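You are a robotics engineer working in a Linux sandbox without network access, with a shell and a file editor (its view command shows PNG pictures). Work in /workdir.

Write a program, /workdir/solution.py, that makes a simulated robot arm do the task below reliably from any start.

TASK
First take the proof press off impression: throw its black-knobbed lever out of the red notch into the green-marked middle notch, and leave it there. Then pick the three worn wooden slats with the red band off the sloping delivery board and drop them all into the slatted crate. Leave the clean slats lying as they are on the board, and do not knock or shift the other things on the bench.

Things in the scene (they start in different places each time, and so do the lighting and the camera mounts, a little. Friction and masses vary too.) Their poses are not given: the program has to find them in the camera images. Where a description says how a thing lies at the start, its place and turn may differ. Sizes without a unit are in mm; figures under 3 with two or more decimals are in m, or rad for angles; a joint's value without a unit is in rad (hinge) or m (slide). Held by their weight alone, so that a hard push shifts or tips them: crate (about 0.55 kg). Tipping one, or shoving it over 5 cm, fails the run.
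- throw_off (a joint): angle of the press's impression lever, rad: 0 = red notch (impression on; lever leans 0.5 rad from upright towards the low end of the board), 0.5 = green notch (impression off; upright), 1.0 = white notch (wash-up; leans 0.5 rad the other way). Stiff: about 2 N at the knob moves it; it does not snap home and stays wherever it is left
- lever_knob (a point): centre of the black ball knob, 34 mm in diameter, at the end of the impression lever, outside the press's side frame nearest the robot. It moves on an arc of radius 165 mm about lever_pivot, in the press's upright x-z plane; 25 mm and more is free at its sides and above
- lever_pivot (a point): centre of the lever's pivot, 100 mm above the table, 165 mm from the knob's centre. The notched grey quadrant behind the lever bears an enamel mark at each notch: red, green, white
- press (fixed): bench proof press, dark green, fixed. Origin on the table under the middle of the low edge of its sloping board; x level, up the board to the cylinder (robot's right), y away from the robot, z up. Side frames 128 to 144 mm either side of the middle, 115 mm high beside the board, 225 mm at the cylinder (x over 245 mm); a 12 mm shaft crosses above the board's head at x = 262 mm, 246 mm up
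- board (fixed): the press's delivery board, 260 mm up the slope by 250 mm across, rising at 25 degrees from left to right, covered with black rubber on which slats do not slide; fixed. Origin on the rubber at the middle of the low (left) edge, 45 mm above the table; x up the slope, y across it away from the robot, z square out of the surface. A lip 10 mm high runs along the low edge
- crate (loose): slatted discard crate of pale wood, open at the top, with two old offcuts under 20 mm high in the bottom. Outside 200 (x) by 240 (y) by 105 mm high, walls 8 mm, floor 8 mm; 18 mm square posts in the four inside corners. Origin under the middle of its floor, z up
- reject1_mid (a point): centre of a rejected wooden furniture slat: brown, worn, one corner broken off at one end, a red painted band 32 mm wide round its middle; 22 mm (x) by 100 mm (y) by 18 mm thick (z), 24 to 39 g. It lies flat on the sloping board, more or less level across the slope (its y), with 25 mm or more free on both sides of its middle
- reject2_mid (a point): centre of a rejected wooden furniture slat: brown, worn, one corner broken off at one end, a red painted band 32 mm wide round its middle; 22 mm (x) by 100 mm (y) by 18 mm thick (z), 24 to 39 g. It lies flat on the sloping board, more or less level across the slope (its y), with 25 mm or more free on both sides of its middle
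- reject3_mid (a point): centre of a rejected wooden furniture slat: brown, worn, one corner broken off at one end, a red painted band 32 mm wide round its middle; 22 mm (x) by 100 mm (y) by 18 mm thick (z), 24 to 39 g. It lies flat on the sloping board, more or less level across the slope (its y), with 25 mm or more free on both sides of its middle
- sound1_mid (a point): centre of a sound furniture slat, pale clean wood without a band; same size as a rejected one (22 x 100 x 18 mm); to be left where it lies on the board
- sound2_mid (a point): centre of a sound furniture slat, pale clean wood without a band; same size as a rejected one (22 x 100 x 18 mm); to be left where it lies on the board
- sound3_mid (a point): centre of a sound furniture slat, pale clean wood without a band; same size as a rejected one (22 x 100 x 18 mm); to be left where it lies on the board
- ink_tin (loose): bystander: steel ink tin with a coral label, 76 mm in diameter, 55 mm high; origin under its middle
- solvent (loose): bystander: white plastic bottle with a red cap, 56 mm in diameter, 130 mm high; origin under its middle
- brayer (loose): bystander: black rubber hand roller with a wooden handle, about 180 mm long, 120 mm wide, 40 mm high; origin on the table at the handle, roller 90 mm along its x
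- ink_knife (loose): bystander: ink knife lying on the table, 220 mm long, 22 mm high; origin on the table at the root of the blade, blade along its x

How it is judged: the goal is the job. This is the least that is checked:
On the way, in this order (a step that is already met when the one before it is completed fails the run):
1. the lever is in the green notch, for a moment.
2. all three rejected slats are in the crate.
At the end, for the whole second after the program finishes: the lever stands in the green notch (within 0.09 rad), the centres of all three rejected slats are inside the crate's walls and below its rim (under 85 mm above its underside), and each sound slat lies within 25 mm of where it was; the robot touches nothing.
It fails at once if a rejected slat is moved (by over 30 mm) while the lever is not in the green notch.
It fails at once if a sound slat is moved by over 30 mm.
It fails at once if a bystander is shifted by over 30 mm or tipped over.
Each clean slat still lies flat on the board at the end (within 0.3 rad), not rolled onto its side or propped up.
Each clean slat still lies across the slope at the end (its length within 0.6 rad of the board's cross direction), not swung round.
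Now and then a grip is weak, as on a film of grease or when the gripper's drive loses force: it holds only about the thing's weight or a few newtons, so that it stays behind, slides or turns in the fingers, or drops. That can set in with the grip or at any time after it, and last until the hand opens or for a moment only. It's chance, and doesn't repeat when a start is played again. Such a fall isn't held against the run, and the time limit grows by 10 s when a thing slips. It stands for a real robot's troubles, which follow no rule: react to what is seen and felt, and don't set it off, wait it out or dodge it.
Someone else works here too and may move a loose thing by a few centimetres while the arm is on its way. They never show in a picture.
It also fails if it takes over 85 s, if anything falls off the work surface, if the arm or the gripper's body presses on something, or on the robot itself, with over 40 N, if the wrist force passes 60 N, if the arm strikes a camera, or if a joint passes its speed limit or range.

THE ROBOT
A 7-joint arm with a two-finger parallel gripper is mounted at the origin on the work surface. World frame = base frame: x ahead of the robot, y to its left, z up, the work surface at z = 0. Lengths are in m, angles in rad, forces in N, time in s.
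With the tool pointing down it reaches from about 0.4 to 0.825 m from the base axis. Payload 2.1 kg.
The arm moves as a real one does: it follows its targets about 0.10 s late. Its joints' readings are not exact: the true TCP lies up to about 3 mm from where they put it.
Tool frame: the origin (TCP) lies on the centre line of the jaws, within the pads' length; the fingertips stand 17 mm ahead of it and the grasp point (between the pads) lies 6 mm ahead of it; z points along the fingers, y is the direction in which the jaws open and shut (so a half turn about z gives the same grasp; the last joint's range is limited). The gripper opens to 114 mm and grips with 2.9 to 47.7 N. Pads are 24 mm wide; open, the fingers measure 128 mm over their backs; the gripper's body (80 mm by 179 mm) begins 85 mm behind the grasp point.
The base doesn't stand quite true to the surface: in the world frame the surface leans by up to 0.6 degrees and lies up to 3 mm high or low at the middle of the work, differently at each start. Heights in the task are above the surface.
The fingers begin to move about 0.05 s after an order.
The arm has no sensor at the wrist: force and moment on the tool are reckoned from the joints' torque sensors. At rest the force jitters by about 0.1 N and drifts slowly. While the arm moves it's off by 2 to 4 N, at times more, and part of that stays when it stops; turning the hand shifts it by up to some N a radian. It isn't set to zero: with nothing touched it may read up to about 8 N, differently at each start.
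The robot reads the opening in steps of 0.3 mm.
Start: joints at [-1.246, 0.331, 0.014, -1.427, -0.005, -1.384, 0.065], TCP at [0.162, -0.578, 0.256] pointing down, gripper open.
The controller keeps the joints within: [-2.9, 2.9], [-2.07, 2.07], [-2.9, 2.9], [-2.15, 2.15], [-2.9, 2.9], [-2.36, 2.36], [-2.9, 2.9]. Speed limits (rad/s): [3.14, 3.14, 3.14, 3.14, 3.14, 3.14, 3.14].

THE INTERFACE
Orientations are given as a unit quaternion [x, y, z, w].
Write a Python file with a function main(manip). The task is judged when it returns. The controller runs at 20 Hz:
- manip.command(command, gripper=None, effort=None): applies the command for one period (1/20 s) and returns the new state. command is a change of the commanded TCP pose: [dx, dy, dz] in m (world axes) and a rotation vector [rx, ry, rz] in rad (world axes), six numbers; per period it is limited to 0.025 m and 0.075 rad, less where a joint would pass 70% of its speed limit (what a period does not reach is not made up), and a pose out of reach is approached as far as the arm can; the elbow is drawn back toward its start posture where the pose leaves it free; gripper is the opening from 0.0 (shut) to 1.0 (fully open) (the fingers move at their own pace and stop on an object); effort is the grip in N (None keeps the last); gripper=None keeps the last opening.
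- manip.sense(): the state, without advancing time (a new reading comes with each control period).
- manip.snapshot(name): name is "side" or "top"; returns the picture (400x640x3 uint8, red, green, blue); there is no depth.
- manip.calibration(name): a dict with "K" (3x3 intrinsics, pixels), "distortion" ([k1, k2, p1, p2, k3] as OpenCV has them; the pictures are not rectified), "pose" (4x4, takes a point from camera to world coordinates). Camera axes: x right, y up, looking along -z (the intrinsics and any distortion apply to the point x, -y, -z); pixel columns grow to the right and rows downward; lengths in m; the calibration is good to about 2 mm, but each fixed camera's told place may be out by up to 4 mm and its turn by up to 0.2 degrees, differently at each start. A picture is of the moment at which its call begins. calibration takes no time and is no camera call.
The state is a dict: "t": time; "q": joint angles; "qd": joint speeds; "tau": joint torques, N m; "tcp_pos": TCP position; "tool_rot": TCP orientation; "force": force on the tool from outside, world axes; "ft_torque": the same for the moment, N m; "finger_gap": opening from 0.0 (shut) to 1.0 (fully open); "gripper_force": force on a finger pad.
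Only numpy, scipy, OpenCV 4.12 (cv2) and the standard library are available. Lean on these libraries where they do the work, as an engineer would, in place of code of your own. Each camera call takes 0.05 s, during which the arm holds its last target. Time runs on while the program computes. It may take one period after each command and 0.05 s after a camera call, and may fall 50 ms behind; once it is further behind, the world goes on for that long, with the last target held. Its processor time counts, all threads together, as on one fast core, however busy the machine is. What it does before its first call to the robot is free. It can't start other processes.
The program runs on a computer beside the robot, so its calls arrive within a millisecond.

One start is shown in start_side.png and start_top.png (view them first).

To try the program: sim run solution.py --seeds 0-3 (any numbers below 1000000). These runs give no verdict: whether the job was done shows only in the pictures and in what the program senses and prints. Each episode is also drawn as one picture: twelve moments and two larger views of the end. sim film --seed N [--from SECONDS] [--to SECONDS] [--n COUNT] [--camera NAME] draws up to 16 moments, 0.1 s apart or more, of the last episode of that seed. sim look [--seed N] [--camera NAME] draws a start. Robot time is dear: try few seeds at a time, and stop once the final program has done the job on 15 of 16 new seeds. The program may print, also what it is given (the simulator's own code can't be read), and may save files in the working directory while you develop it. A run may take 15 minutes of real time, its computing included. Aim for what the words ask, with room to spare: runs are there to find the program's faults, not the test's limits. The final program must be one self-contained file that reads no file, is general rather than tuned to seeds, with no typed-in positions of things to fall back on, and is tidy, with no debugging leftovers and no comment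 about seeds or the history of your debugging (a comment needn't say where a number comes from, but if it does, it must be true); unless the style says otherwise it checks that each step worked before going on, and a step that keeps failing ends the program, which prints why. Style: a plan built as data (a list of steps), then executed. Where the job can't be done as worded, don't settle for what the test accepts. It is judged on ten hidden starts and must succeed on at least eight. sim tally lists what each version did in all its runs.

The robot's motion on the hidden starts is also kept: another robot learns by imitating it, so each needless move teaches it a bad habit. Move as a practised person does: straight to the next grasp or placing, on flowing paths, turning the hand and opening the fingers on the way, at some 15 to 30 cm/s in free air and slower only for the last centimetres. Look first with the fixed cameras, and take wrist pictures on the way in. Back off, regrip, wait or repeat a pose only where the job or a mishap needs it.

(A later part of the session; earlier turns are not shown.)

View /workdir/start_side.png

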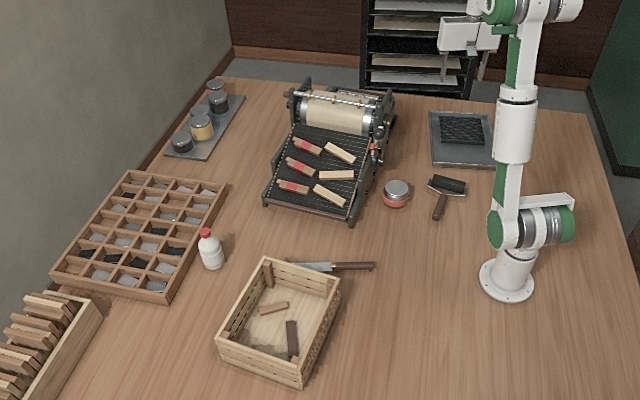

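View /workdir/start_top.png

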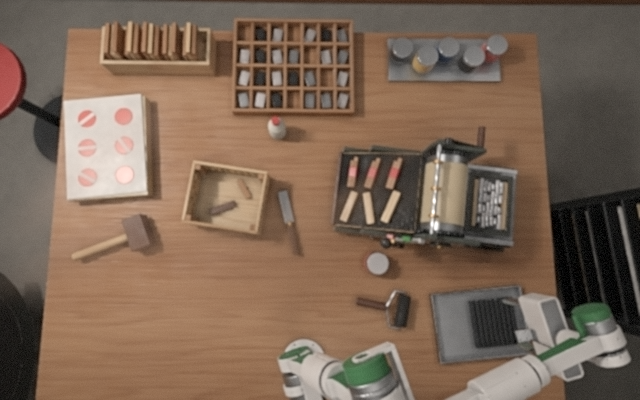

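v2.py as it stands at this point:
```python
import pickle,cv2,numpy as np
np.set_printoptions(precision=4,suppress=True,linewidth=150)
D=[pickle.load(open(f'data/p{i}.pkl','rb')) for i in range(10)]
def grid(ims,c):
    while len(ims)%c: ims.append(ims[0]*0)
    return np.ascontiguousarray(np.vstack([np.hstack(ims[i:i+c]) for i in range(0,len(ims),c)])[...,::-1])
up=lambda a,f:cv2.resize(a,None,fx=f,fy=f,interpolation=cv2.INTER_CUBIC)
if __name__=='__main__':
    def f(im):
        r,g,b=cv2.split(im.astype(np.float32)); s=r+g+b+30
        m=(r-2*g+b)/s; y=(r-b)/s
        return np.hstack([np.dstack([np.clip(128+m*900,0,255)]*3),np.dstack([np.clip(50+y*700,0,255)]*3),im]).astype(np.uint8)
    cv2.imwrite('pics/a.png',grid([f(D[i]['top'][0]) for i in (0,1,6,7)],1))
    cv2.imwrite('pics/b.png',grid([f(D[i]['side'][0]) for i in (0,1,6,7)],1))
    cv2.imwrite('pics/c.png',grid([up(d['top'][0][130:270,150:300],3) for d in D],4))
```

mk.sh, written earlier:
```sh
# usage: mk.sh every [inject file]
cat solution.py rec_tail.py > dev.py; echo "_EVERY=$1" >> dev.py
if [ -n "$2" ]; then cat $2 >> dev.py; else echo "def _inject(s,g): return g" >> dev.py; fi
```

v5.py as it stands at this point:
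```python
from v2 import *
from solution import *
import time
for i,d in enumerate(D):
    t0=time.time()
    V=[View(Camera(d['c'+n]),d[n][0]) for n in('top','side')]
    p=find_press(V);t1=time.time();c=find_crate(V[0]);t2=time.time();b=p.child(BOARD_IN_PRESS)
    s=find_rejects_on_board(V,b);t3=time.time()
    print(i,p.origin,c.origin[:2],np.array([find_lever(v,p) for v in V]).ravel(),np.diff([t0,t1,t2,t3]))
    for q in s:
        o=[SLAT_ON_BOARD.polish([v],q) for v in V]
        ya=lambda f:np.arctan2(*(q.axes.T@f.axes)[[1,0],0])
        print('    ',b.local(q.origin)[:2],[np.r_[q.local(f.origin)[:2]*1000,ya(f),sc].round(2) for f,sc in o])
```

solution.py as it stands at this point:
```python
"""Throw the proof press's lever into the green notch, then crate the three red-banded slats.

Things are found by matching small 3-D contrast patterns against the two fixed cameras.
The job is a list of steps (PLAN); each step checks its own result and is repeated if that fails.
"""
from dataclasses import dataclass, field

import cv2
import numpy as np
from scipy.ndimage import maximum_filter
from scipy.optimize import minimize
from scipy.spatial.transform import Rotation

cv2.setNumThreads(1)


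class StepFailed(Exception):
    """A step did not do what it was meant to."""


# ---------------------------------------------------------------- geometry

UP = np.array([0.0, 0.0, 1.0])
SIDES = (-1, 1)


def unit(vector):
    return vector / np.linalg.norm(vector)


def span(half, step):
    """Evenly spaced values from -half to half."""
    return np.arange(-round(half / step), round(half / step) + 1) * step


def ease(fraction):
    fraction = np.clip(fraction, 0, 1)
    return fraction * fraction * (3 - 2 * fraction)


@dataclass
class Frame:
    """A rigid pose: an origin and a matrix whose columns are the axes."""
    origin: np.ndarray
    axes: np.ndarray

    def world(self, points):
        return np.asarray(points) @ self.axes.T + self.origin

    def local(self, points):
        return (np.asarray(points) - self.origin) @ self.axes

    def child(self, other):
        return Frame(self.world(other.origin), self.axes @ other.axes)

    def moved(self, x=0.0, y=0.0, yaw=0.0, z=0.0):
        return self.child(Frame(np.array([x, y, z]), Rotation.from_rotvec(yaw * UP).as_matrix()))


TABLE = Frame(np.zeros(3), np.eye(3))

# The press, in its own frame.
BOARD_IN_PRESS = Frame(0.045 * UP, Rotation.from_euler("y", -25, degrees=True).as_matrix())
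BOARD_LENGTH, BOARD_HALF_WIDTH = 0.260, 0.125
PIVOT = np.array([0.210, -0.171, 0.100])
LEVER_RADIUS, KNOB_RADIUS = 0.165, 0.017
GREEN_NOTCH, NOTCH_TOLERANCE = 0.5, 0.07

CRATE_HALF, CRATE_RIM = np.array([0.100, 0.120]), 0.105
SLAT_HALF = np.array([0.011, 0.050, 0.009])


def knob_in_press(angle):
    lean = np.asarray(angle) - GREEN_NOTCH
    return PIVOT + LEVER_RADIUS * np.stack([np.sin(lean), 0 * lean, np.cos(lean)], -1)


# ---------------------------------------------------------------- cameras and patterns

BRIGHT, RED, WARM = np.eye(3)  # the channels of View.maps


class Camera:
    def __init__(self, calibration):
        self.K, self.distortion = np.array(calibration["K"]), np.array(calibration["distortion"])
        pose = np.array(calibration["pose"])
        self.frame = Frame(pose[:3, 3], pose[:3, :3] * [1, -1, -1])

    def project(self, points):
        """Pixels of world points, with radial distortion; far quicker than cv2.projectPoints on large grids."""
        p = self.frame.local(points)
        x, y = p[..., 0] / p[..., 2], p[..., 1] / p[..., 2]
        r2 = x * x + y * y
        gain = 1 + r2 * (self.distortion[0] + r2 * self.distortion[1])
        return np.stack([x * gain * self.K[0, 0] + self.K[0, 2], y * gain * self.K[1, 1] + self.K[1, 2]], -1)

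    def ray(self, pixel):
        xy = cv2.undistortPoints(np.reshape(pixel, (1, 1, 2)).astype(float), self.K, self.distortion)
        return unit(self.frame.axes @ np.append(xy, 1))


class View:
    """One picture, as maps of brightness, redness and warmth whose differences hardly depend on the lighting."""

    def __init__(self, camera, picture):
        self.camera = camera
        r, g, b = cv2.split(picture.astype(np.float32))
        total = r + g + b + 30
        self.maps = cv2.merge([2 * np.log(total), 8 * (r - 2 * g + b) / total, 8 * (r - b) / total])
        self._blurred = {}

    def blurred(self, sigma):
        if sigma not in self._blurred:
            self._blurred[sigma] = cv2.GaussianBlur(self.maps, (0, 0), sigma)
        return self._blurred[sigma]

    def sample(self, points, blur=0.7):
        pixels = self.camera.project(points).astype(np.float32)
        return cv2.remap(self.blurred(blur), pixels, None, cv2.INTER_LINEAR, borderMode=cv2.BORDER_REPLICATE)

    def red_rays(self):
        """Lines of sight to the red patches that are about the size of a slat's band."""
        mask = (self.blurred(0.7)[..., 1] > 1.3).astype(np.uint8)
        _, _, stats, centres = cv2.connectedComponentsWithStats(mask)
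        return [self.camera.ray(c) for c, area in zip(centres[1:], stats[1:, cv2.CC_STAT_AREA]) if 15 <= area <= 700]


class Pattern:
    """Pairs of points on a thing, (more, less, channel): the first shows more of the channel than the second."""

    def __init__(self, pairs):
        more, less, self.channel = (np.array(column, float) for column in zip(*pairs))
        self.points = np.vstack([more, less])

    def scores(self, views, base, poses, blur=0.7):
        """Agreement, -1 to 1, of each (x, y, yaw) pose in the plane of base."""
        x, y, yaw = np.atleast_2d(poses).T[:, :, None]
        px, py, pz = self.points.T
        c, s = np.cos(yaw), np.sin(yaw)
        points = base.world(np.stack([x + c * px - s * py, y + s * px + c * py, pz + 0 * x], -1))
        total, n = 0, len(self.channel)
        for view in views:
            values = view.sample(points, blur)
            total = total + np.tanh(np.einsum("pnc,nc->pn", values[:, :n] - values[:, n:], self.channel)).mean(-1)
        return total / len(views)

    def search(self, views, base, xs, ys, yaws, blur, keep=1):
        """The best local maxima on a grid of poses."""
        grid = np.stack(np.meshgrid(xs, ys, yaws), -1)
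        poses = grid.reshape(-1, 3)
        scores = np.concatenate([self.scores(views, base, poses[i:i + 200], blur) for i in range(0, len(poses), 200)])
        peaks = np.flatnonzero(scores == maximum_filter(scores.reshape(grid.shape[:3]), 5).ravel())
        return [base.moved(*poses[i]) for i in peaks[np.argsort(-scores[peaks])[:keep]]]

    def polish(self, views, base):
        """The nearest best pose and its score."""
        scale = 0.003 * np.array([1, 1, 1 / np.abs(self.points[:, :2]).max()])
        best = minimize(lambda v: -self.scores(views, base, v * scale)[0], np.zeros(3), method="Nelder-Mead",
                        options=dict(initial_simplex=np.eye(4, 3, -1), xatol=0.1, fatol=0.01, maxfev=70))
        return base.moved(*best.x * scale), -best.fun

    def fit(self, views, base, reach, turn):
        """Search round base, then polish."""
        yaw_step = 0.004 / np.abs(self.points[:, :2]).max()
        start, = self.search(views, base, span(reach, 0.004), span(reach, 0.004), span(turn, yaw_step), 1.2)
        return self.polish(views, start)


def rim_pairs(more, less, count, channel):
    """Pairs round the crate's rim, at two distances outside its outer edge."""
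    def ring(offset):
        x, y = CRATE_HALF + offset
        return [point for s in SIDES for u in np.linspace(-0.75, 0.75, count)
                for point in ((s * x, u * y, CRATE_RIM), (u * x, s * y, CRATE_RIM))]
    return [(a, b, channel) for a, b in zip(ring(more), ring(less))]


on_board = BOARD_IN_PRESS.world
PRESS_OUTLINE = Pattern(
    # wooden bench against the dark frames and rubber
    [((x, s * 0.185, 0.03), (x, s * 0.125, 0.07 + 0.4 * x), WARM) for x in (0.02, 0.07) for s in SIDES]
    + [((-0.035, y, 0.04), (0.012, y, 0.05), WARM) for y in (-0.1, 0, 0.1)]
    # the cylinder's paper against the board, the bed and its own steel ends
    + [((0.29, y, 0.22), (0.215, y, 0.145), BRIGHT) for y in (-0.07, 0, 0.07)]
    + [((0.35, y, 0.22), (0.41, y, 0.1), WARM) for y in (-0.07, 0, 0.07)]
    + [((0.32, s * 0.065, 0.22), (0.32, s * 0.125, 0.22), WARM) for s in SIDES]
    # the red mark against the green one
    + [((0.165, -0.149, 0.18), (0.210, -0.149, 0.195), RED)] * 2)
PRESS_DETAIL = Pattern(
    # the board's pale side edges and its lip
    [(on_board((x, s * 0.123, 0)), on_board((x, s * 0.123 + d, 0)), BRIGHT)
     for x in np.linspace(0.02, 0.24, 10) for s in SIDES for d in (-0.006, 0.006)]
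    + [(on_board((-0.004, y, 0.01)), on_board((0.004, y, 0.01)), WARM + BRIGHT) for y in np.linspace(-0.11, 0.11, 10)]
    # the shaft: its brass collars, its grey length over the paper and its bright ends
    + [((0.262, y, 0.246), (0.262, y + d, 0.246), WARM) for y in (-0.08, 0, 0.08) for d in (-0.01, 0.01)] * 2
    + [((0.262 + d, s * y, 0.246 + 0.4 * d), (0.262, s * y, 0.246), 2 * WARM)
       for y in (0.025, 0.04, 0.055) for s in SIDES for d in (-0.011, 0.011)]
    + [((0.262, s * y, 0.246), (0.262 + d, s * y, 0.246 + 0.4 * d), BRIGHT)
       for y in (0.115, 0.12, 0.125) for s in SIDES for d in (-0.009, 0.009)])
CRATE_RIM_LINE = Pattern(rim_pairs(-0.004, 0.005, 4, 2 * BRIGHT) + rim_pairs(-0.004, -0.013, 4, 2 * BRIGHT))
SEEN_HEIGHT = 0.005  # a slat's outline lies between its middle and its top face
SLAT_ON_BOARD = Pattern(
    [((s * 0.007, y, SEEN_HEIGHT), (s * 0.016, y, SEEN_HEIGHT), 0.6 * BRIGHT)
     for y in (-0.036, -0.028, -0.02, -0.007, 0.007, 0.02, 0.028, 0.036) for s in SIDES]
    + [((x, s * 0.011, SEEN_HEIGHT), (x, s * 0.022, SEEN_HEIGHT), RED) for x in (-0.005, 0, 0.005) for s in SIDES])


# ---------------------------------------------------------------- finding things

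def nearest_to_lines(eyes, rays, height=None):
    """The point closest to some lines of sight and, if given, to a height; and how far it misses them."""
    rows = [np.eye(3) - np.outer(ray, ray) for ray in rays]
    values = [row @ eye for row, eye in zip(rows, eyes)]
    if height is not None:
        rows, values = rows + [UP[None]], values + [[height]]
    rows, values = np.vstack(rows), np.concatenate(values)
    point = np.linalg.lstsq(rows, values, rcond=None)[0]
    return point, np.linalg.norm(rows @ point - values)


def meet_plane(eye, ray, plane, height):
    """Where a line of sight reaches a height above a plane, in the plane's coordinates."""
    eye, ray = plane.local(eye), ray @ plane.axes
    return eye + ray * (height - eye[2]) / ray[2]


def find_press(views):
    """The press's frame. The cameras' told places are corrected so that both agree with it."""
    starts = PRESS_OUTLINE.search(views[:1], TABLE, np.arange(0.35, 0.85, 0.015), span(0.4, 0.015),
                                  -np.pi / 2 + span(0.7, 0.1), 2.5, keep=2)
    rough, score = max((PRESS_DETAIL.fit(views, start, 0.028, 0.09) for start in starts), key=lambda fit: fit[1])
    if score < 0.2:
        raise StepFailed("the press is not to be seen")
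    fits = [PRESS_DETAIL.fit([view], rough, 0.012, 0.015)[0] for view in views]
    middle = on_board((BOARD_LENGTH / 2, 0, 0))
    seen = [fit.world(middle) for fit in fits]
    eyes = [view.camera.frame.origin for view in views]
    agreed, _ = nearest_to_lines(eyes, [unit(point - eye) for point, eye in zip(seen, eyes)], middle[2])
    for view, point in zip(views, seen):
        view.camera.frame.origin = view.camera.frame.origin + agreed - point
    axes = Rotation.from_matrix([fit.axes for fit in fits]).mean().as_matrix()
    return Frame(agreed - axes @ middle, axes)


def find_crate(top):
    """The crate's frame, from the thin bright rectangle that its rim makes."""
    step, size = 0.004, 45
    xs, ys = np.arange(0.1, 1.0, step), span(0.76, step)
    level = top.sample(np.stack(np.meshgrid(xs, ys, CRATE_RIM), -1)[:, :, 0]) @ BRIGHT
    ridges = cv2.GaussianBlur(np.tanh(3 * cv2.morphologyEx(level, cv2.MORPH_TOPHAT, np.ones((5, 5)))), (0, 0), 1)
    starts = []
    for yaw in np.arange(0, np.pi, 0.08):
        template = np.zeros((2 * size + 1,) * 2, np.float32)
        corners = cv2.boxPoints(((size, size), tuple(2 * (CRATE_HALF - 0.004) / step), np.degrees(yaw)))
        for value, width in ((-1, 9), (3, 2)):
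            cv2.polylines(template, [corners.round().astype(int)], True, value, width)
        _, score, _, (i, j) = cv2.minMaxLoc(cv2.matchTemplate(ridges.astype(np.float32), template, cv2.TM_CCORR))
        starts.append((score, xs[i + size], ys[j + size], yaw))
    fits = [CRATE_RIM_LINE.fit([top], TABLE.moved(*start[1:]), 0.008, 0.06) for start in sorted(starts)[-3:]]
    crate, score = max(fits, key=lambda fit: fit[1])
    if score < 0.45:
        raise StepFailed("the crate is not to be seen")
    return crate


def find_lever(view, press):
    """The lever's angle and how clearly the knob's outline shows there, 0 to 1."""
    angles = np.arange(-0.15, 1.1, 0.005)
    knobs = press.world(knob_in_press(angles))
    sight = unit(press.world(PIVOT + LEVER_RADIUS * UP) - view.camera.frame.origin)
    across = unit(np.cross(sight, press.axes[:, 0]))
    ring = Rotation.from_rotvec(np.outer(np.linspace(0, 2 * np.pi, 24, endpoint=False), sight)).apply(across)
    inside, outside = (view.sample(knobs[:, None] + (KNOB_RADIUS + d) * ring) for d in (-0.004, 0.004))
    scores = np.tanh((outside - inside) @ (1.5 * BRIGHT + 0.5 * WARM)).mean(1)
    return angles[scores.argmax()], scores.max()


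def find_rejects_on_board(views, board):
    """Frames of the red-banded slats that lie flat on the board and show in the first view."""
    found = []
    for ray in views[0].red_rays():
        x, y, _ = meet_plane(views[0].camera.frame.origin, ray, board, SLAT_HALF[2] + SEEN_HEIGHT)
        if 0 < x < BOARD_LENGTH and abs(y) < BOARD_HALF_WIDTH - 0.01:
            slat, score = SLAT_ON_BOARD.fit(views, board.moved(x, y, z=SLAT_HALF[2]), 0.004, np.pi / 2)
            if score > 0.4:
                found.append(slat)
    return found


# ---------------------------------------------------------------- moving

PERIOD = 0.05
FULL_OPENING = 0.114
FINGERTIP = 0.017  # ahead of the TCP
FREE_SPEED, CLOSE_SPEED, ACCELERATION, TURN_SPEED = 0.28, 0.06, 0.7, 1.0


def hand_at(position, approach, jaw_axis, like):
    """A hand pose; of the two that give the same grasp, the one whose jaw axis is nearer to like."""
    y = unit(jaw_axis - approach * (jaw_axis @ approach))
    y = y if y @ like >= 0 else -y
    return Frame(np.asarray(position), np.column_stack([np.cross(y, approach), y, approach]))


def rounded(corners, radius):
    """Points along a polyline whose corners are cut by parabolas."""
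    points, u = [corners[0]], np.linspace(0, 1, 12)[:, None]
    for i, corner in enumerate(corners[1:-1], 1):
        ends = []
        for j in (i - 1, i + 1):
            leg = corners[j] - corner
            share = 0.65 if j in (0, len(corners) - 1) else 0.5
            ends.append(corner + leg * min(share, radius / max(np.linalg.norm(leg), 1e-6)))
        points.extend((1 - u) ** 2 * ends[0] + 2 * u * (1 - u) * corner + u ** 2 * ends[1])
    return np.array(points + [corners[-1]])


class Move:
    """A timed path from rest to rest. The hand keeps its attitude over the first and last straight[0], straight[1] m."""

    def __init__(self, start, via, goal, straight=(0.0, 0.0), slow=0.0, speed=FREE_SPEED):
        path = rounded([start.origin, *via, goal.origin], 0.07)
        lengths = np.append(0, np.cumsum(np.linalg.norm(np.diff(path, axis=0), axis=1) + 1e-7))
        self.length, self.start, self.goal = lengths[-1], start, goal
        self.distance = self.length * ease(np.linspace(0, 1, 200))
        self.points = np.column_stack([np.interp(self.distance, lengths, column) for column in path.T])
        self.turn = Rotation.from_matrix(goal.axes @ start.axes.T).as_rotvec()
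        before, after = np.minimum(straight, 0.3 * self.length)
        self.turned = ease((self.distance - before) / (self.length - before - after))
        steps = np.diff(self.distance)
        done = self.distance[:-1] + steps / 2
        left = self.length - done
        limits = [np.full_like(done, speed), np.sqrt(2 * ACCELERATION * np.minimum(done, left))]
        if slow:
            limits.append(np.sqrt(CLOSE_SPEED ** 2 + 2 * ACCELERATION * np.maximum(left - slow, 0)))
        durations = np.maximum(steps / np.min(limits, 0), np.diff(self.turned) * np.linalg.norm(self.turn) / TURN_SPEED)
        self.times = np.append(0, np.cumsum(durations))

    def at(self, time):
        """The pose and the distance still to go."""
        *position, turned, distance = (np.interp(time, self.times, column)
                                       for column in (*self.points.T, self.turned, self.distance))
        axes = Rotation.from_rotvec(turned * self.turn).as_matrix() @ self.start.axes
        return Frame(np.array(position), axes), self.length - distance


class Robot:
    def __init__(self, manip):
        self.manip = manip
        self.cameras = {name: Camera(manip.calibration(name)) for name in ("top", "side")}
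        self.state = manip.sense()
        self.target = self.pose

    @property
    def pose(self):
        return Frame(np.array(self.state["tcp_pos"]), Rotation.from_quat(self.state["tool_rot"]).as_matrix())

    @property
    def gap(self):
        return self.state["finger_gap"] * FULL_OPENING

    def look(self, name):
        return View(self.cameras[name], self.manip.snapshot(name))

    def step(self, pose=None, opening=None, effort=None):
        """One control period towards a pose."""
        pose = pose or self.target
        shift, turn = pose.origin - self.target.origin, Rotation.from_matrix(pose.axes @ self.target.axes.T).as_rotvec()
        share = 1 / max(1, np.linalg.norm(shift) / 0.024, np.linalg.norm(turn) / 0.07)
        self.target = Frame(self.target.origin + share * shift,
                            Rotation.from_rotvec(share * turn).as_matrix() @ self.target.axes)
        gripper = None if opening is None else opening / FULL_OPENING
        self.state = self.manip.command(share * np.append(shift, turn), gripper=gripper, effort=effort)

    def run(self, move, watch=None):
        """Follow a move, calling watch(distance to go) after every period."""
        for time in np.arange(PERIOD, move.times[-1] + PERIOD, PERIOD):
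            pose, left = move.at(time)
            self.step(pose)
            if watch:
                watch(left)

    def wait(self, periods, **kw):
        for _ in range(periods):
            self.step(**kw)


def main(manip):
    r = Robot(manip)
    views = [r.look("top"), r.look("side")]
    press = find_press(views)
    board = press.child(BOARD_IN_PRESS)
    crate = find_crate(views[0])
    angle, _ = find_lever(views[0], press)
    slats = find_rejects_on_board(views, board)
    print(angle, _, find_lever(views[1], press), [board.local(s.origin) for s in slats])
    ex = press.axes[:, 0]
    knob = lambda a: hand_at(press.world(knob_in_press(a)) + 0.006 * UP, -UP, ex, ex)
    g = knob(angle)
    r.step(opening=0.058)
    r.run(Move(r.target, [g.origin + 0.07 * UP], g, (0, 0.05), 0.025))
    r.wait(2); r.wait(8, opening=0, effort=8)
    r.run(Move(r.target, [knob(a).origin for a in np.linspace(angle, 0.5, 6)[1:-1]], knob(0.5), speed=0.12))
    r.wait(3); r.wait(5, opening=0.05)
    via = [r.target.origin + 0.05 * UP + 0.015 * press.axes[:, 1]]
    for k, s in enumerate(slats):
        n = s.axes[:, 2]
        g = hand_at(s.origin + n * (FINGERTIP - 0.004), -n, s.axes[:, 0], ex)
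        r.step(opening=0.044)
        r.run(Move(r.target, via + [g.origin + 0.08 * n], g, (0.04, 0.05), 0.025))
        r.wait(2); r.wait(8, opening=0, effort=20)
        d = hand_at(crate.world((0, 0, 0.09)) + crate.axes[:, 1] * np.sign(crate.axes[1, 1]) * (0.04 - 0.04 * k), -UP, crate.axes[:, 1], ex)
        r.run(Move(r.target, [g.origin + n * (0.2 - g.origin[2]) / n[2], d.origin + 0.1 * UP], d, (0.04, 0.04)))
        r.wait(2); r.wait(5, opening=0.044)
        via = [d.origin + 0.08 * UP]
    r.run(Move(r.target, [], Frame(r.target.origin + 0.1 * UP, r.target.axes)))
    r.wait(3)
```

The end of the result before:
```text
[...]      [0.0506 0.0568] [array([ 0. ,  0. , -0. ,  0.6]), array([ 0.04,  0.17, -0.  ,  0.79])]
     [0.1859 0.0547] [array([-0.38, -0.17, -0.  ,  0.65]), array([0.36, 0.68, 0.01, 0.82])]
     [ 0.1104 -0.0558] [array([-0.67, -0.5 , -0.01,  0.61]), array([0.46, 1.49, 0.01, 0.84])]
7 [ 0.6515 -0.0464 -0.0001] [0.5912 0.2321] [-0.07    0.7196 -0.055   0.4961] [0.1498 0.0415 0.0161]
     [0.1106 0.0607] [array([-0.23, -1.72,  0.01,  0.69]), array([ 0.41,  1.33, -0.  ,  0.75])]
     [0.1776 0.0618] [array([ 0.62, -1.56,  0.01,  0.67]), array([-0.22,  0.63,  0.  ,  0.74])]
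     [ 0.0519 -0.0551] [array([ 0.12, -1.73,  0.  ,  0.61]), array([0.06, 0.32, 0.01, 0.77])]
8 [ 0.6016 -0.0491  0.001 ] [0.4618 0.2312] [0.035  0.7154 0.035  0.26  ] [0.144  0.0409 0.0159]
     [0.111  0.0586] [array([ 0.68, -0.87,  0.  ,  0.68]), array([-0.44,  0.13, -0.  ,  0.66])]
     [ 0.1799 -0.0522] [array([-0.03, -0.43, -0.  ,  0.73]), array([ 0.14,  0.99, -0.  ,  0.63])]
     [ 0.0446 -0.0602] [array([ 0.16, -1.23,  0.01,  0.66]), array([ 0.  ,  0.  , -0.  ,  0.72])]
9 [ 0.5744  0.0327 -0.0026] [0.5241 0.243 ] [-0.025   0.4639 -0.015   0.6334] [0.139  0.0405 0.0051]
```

```bash
cd /workdir; cat > v6.py <<'E'
from v2 import *
from solution import *
ims=[];im2=[]
for i,d in enumerate(D):
    V=[View(Camera(d['c'+n]),d[n][0]) for n in('top','side')]
    p=find_press(V)
    for v,n in zip(V,('top','side')):
        u=v.camera.project(p.world(knob_in_press(.25))).round().astype(int)
        a=up(d[n][0][u[1]-25:u[1]+25,u[0]-25:u[0]+25],7)
        for an in(0,.5):
            c=(v.camera.project(p.world(knob_in_press(an)))-u+25+.5)*7-.5
            cv2.circle(a,tuple(c.round().astype(int)),3,(0,255,255),-1)
        ims.append(a)
        u=v.camera.project(p.world([.12,0,.1])).round().astype(int)
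        im2.append(up(np.dstack([np.clip(v.blurred(.7)[u[1]-50:u[1]+50,u[0]-60:u[0]+60,1]*100+50,0,255)]*3).astype(np.uint8),3))
        m=v.blurred(.7)[u[1]-50:u[1]+50,u[0]-60:u[0]+60,1]
        pk=np.sort(m[(m==maximum_filter(m,15))])[::-1][:8];print(i,n,pk.round(2), np.median(v.maps[...,1]).round(2))
cv2.imwrite('pics/a.png',grid(ims,4));cv2.imwrite('pics/b.png',grid(im2,4))
E
python3 v6.py
```

View /workdir/pics/a.png

View /workdir/pics/b.png

```text
0 top [2.1  1.98 1.89 1.27 0.63 0.59 0.53 0.5 ] 0.26
0 side [1.91 1.88 1.87 1.23 0.4  0.39 0.37 0.35] 0.1
1 top [1.99 1.95 1.9  1.38 0.72 0.42 0.39 0.38] 0.18
1 side [2.93 2.59 2.38 1.98 1.64 1.41 1.38 1.27] 0.1
2 top [2.23 2.22 1.88 0.98 0.36 0.36 0.36 0.35] 0.21
2 side [2.06 2.02 1.83 1.48 0.49 0.47 0.39 0.36] 0.05
3 top [1.89 1.77 1.59 0.73 0.32 0.32 0.32 0.31] 0.17
3 side [2.14 2.14 1.9  1.84 0.77 0.37 0.34 0.34] 0.11
4 top [2.49 2.22 2.06 1.25 0.79 0.41 0.4  0.4 ] 0.21
4 side [1.84 1.73 1.71 1.12 0.39 0.36 0.34 0.34] 0.17
5 top [1.8  1.56 1.21 1.2  1.18 0.55 0.43 0.42] 0.18
5 side [2.73 2.7  2.62 2.08 1.11 0.91 0.69 0.65] 0.14
6 top [1.93 1.92 1.88 1.07 0.35 0.32 0.32 0.32] 0.19
6 side [2.2  2.18 1.97 1.17 1.01 0.72 0.53 0.46] 0.14
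7 top [2.62 2.3  2.3  1.2  0.48 0.47 0.43 0.42] 0.24
7 side [1.69 1.64 1.6  0.71 0.31 0.31 0.3  0.29] 0.05
8 top [2.48 2.2  1.84 0.95 0.42 0.41 0.4  0.35] 0.23
8 side [1.76 1.68 1.66 1.2  0.41 0.41 0.35 0.3 ] 0.23
9 top [1.76 1.52 1.23 1.02 0.45 0.44 0.41 0.4 ] 0.18
9 side [1.82 1.69 1.66 1.54 0.43 0.41 0.28 0.28] 0.17
```

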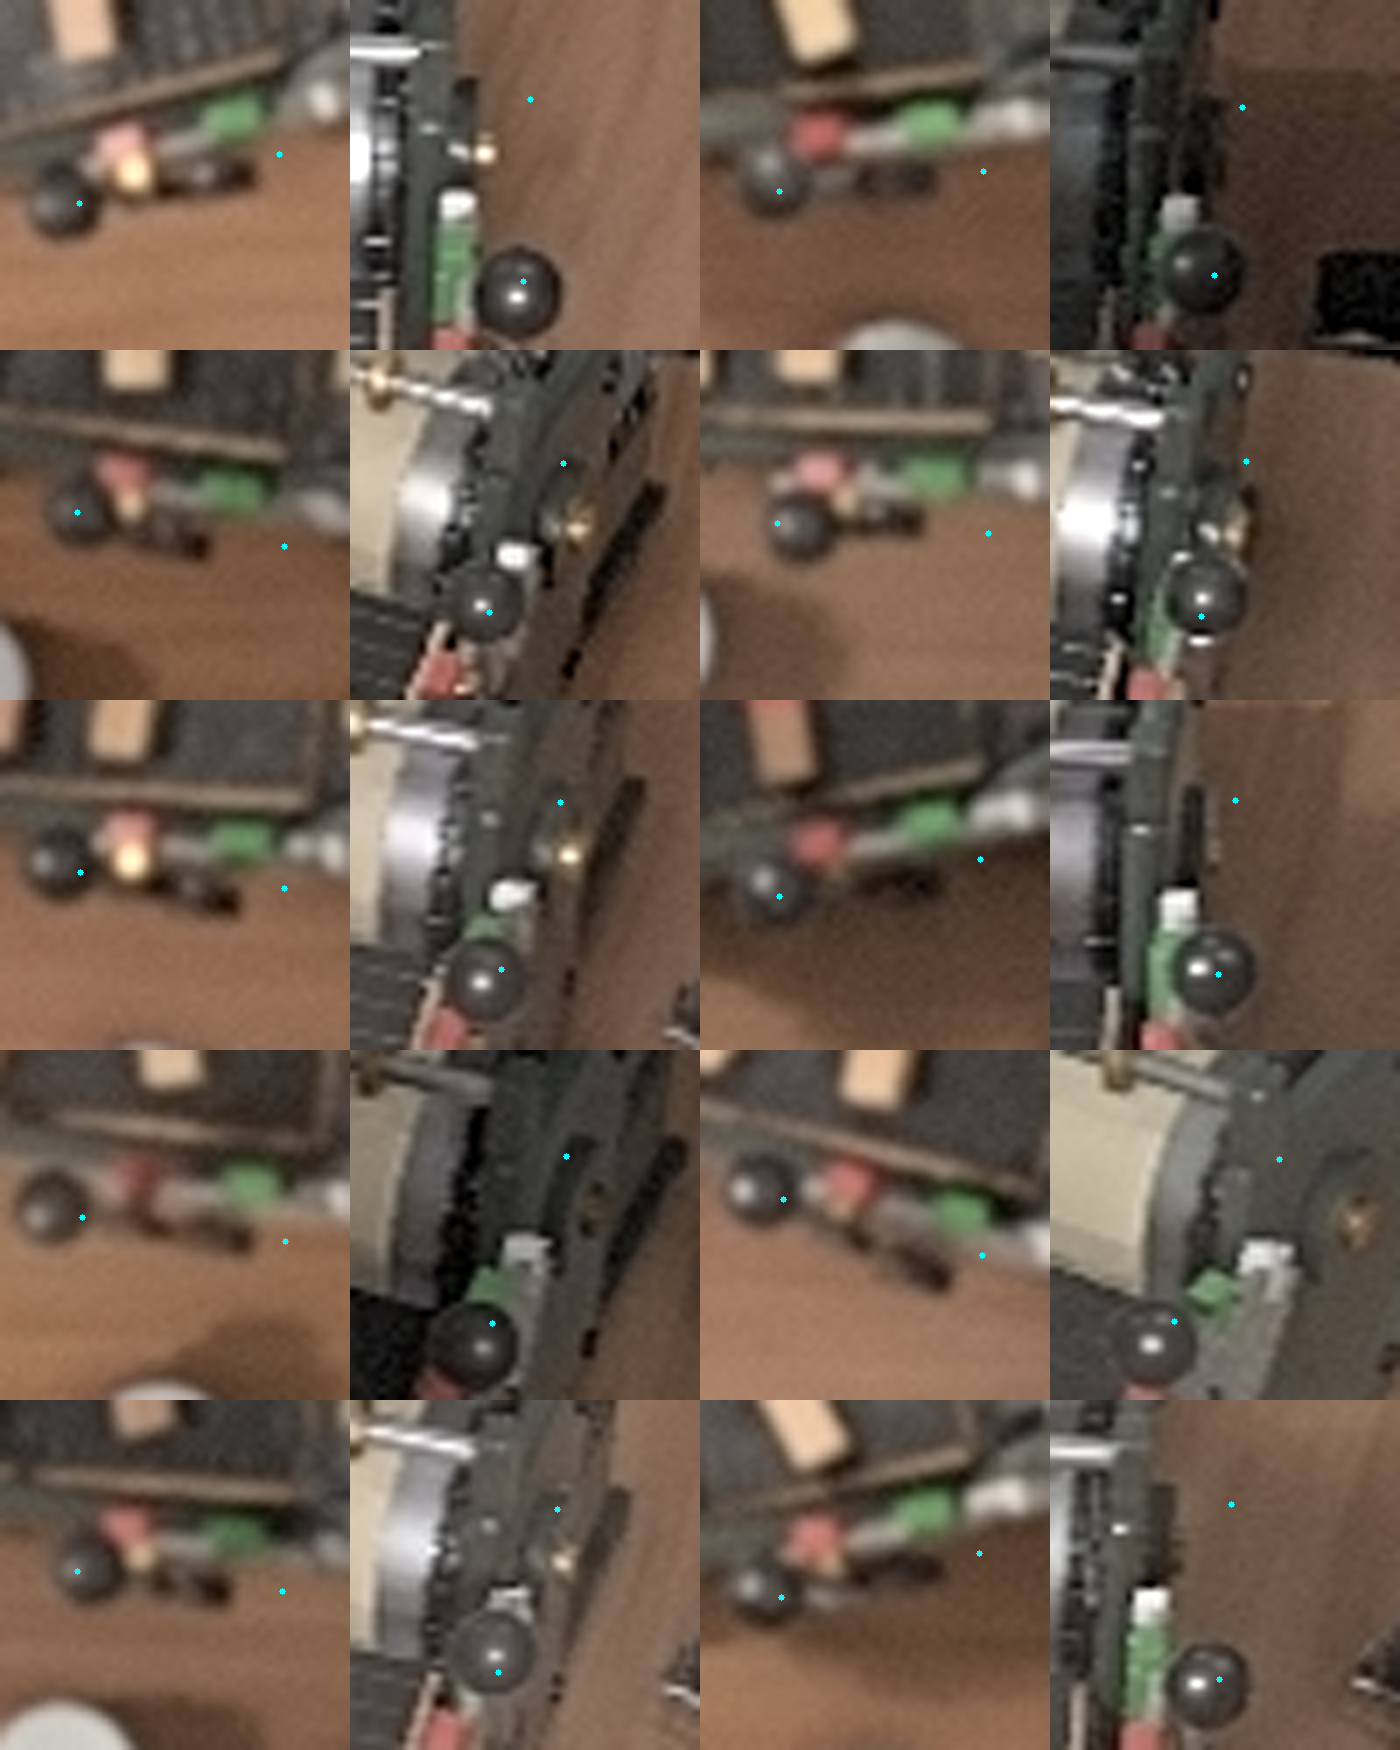

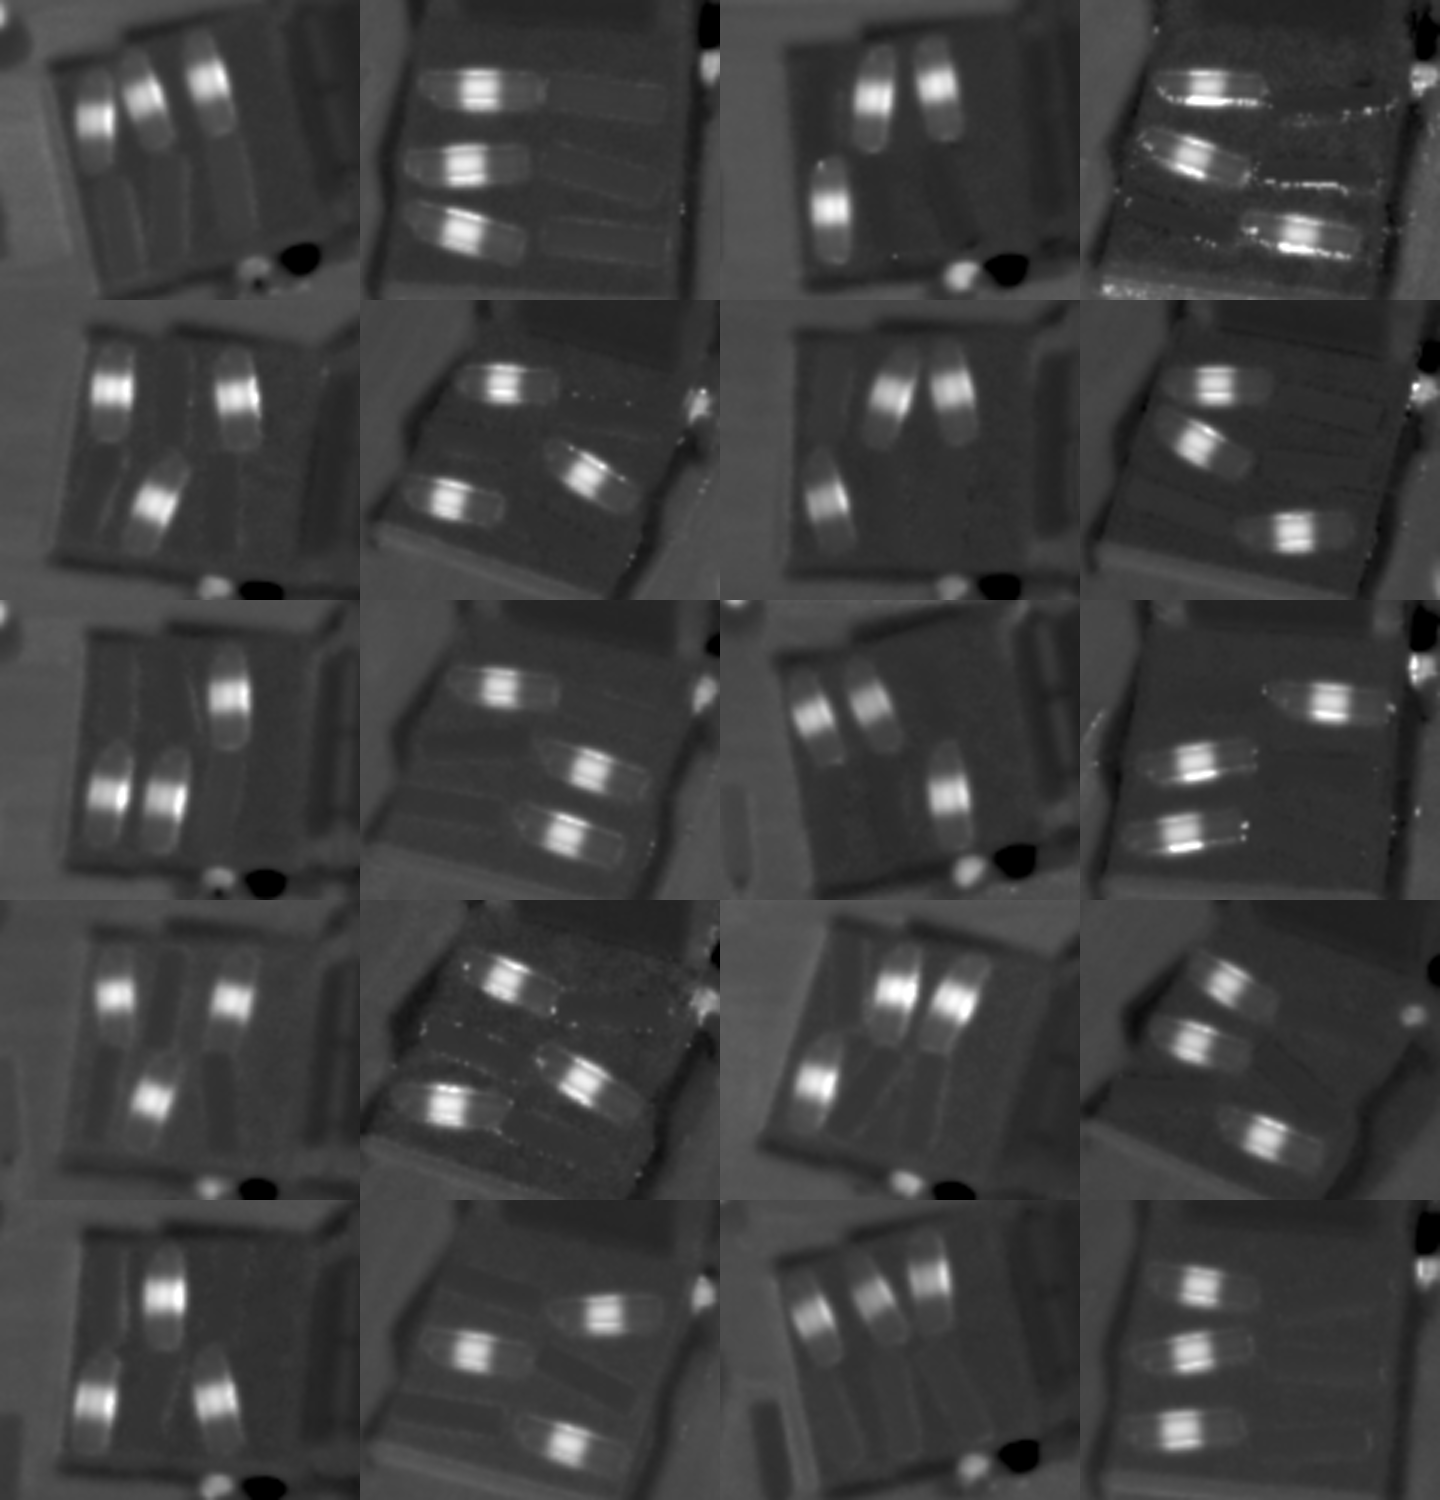

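```bash
cd /workdir; python3 - <<'E'
s=open('solution.py').read()
a=s.index('        total = r + g + b + 30'); b=s.index('        self._blurred = {}')
s=s[:a]+'''        total = r + g + b + 30
        gain = 8 / cv2.GaussianBlur(total, (0, 0), 1.5)  # the cameras' colour is coarser than their brightness
        self.maps = cv2.merge([2 * np.log(total), gain * (r - 2 * g + b), gain * (r - b)])
'''+s[b:]
a=s.index('        mask = (self.blurred'); b=s.index('class Pattern')
s=s[:a]+'''        red = self.maps[..., 1]
        spots = cv2.GaussianBlur(red, (0, 0), 2.5) - cv2.blur(red, (25, 25))
        peaks = np.argwhere((spots > 0.4) & (spots == cv2.dilate(spots, np.ones((9, 9)))))
        return [self.camera.ray(peak[::-1]) for peak in peaks]


'''+s[b:]
s=s.replace('''def find_lever(view, press):''','''def find_lever(views, press):''')
a=s.index('    angles = np.arange(-0.15'); b=s.index('def find_rejects_on')
s=s[:a]+'''    angles = np.arange(-0.15, 1.1, 0.005)
    knobs, scores = press.world(knob_in_press(angles)), 0
    for view in views:
        sight = unit(press.world(PIVOT + LEVER_RADIUS * UP) - view.camera.frame.origin)
        across = unit(np.cross(sight, press.axes[:, 0]))
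        ring = Rotation.from_rotvec(np.outer(np.linspace(0, 2 * np.pi, 24, endpoint=False), sight)).apply(across)
        inside, outside = (view.sample(knobs[:, None] + (KNOB_RADIUS + d) * ring) for d in (-0.004, 0.004))
        scores = scores + np.tanh((outside - inside) @ (1.5 * BRIGHT + WARM)).mean(1) / len(views)
    return angles[scores.argmax()], scores.max()


'''+s[b:]
s=s.replace("find_lever(views[0], press)","find_lever(views, press)").replace("find_lever(views[1], press)","find_lever(views[1:], press)").replace("-0.171, 0.100","-0.170, 0.100")
open('solution.py','w').write(s)
E
sed -i 's/np.array(\[find_lever(v,p) for v in V\]).ravel()/np.array([find_lever(v,p) for v in (V,V[:1],V[1:])]).ravel(),len(V[0].red_rays()),len(V[1].red_rays())/' v5.py
OMP_NUM_THREADS=1 python3 v5.py | cut -c1-150; sh mk.sh 6; sim run dev.py --seeds 0
```

```text
0 [ 0.5792  0.0638 -0.0003] [0.565  0.2717] [-0.03    0.875  -0.035   0.8148 -0.025   0.9436] 26 18 [0.1697 0.0525 0.0184]
     [0.1847 0.0607] [array([ 0.71, -0.6 ,  0.01,  0.58]), array([-1.21, -1.52,  0.02,  0.73])]
     [0.1114 0.0642] [array([-0.29,  0.86,  0.  ,  0.6 ]), array([ 0.16, -0.07,  0.  ,  0.77])]
     [0.0506 0.0592] [array([-1.58,  0.98, -0.01,  0.61]), array([ 0.52, -0.18, -0.01,  0.8 ])]
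1 [ 0.5774 -0.0112  0.0012] [0.5566 0.3196] [0.     0.5509 0.285  0.5035 0.     0.6548] 23 17 [0.1642 0.0459 0.0174]
     [0.1853 0.0598] [array([-1.05,  0.77,  0.01,  0.63]), array([ 0.6 , -0.25, -0.  ,  0.84])]
     [0.1129 0.0599] [array([-0.54, -0.41, -0.01,  0.64]), array([0.36, 0.19, 0.01, 0.8 ])]
     [ 0.0506 -0.0532] [array([-1.98, -1.09, -0.  ,  0.6 ]), array([ 1.16,  0.3 , -0.  ,  0.86])]
2 [ 0.5832 -0.1381 -0.0022] [0.5466 0.3198] [0.005  0.5478 0.01   0.7736 0.355  0.3321] 25 17 [0.1579 0.0463 0.0175]
     [0.0483 0.0609] [array([-1.1 , -0.38,  0.01,  0.7 ]), array([ 0.65,  1.65, -0.01,  0.77])]
     [0.1865 0.0632] [array([-0.29, -0.76,  0.01,  0.76]), array([ 0.22,  0.16, -0.01,  0.7 ])]
     [ 0.117  -0.0602] [array([-0.32, -1.77,  0.01,  0.68]), array([ 0.09,  1.29, -0.  ,  0.79])]
3 [ 0.5348 -0.0965 -0.0001] [0.4201 0.2972] [0.055  0.6838 0.065  0.7987 0.045  0.6173] 25 16 [0.1452 0.0456 0.0191]
     [0.1872 0.0614] [array([ 0.47, -0.75, -0.  ,  0.68]), array([-0.64,  0.43, -0.03,  0.69])]
     [0.1213 0.0582] [array([ 0.84, -1.  ,  0.01,  0.65]), array([-0.5 ,  0.37,  0.  ,  0.76])]
     [ 0.0527 -0.0575] [array([ 0.42, -0.35, -0.  ,  0.67]), array([-0.75,  0.09, -0.01,  0.72])]
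4 [ 0.6142 -0.045  -0.0008] [0.5349 0.3535] [-0.045   0.6395 -0.055   0.8063 -0.035   0.5186] 24 12 [0.149  0.0447 0.018 ]
     [0.1837 0.0554] [array([ 0.17, -1.09, -0.02,  0.69]), array([-0.51,  0.86,  0.01,  0.68])]
     [ 0.0546 -0.0532] [array([-0.43, -0.29, -0.01,  0.68]), array([0.14, 0.14, 0.  , 0.77])]
     [ 0.1217 -0.056 ] [array([-0.26, -0.8 , -0.01,  0.67]), array([0.28, 0.95, 0.01, 0.75])]
5 [ 0.6074  0.033  -0.0004] [0.5025 0.2954] [0.01   0.6488 0.005  0.4569 0.01   0.8413] 21 16 [0.1513 0.0445 0.0186]
     [0.1131 0.0555] [array([-1.31, -0.69, -0.01,  0.59]), array([ 1.06, -0.47, -0.  ,  0.77])]
     [0.0442 0.059 ] [array([-1.68, -0.25, -0.01,  0.64]), array([ 1.43, -1.29,  0.03,  0.78])]
     [ 0.1806 -0.0616] [array([-0.56, -0.04,  0.  ,  0.66]), array([ 0.44, -0.  ,  0.01,  0.73])]
6 [ 0.6093 -0.0141  0.    ] [0.5393 0.2977] [-0.065   0.5541 -0.09    0.8334 -0.06    0.3548] 25 25 [0.1479 0.0447 0.0165]
     [0.051  0.0568] [array([-0.24, -0.66,  0.01,  0.6 ]), array([ 0.06,  0.22, -0.  ,  0.8 ])]
     [0.186  0.0542] [array([-0.41, -0.34, -0.01,  0.65]), array([ 0.53,  0.83, -0.  ,  0.82])]
     [ 0.1107 -0.0558] [array([-0.79, -0.39, -0.02,  0.61]), array([0.59, 1.28, 0.01, 0.84])]
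7 [ 0.6515 -0.0462 -0.0003] [0.591  0.2322] [-0.06    0.6547 -0.07    0.7916 -0.055   0.5483] 27 10 [0.148  0.0448 0.018 ]
     [0.1111 0.0611] [array([-0.61, -2.53,  0.  ,  0.69]), array([0.35, 0.74, 0.  , 0.76])]
     [0.178  0.0613] [array([ 0.06, -1.44, -0.01,  0.67]), array([-0.24,  0.97,  0.  ,  0.74])]
     [ 0.0523 -0.0557] [array([-0.25, -1.75, -0.  ,  0.61]), array([ 0.38,  1.2 , -0.  ,  0.77])]
8 [ 0.6015 -0.049   0.0008] [0.4621 0.2312] [0.035  0.5749 0.035  0.8041 0.04   0.3548] 27 10 [0.1509 0.0447 0.0172]
     [0.1112 0.0583] [array([ 0.63, -0.34, -0.  ,  0.69]), array([-0.31,  0.28,  0.  ,  0.67])]
     [ 0.18   -0.0525] [array([-0.18, -0.25, -0.01,  0.73]), array([0.72, 0.71, 0.  , 0.63])]
     [ 0.0446 -0.0601] [array([-0.19, -0.94,  0.  ,  0.67]), array([ 0.09, -0.08,  0.01,  0.72])]
9 [ 0.5741  0.0329 -0.0028] [0.524  0.2435] [-0.02    0.6385 -0.035   0.5449 -0.01    0.7855] 18 9 [0.1527 0.0436 0.0192]
     [0.1858 0.0612] [array([ 0.05,  0.42, -0.02,  0.66]), array([ 0. ,  0. , -0. ,  0.7])]
     [0.1207 0.0602] [array([-0.55,  0.46, -0.  ,  0.57]), array([0.6 , 0.22, 0.01, 0.7 ])]
     [0.0457 0.06  ] [array([-1.26,  2.03, -0.01,  0.6 ]), array([ 0.97, -0.15,  0.01,  0.69])]
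seed 0: stopped at 27.37 s: the program stopped with an error, or used up its computing time (27.37 s, 0.17 s of it while the program computed)
  peaks (forces smoothed over 0.04 s; joint_speed as a share of its limit): {'wrist_N': 9.56, 'joint_speed': 0.32}
  printed:
    Traceback (most recent call last):
      File "/workdir/dev.py", line 441, in main
        _pk.dump(dict(log=r.log,pics=r.pics,cal=r.cal),open('data/r%s.pkl'%k,'wb'))
        ~~~~~~~~^^^^^^^^^^^^^^^^^^^^^^^^^^^^^^^^^^^^^^^^^^^^^^^^^^^^^^^^^^^^^^^^^^^
    OSError: [Errno 27] File too large
    -0.029999999999999888 0.8814006705827653 (np.float64(-0.024999999999999883), np.float64(0.9462467286918549)) [array([0.18482511, 0.06044428, 0.009     ]), array([0.11142385, 0.06416189, 0.009     ]), array([0.05035226, 0.05926408, 0.009     ])]
    rec 3673578 t 27.375
seed 0 drawn, picture: /workdir/pics/film_11_0.png
1 run
```

View /workdir/pics/film_11_0.png

```bash
cd /workdir; ls -la data/r*; rm data/r*; python3 - <<'E'
s=open('rec_tail.py').read()
s=s.replace("        _pk.dump(dict(log=r.log,pics=r.pics,cal=r.cal),open('data/r%s.pkl'%k,'wb'))","""        for i,(n,st,p) in enumerate(r.pics): np.save('data/i%s_%d.npy'%(k,i),p)
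        _pk.dump(dict(log=r.log,pics=[p[:2] for p in r.pics],cal=r.cal,k=k),open('data/r%s.pkl'%k,'wb'))""")
open('rec_tail.py','w').write(s)
E
df -h . | tail -1; sh mk.sh 6; sim run dev.py --seeds 3,7
```

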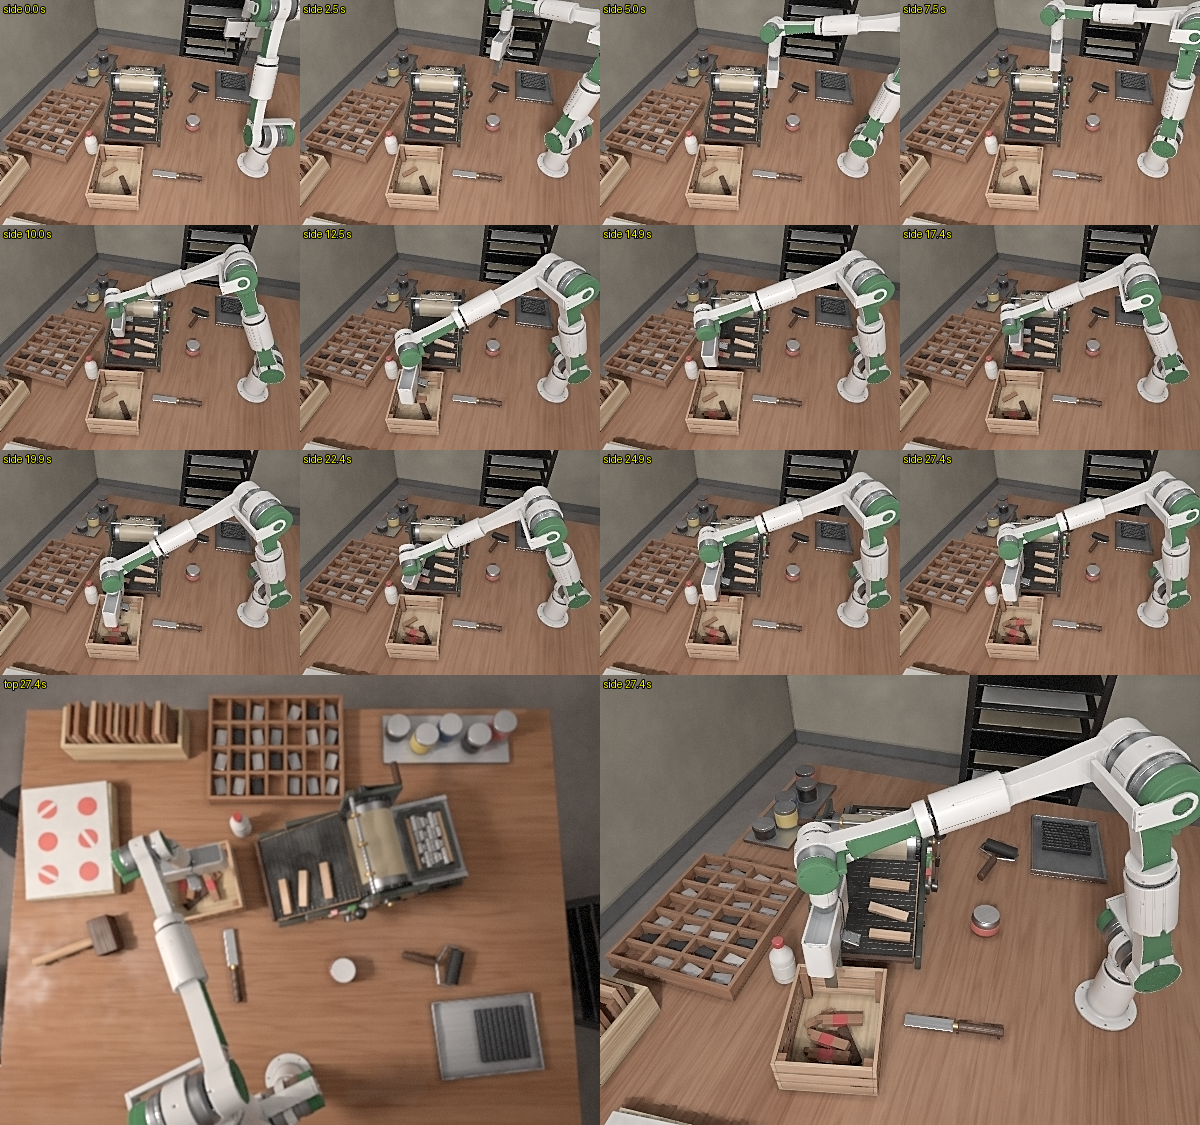

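```text
-rw-r--r-- 1 agent agent 67108864 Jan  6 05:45 data/r3673578.pkl
/dev/vda        252G  1.8G   80G   3% /
seed 3: ran (32.88 s, 0.13 s of it while the program computed)
  peaks (forces smoothed over 0.04 s; joint_speed as a share of its limit): {'wrist_N': 8.78, 'joint_speed': 0.31}; upsets: ['crate was moved 25 mm at 11.3 s']
  printed:
    0.05500000000000019 0.6743598247855094 (np.float64(0.04500000000000018), np.float64(0.609758730664869)) [array([0.18717956, 0.06164143, 0.009     ]), array([0.12133211, 0.05832054, 0.009     ]), array([ 0.05282747, -0.05763241,  0.009     ])]
    rec 3615746 t 31.5833
seed 7: ran (31.12 s, 0.28 s of it while the program computed)
  peaks (forces smoothed over 0.04 s; joint_speed as a share of its limit): {'wrist_N': 9.48, 'joint_speed': 0.28}
  printed:
    -0.059999999999999915 0.6590842283411451 (np.float64(-0.05499999999999991), np.float64(0.5416923215924361)) [array([0.11071891, 0.06074708, 0.009     ]), array([0.17727102, 0.05956599, 0.009     ]), array([ 0.05183075, -0.0555991 ,  0.009     ])]
    rec 3431302 t 29.7083
seed 3 drawn, picture: /workdir/pics/film_13_3.png
seed 7 drawn, picture: /workdir/pics/film_13_7.png
2 run
```

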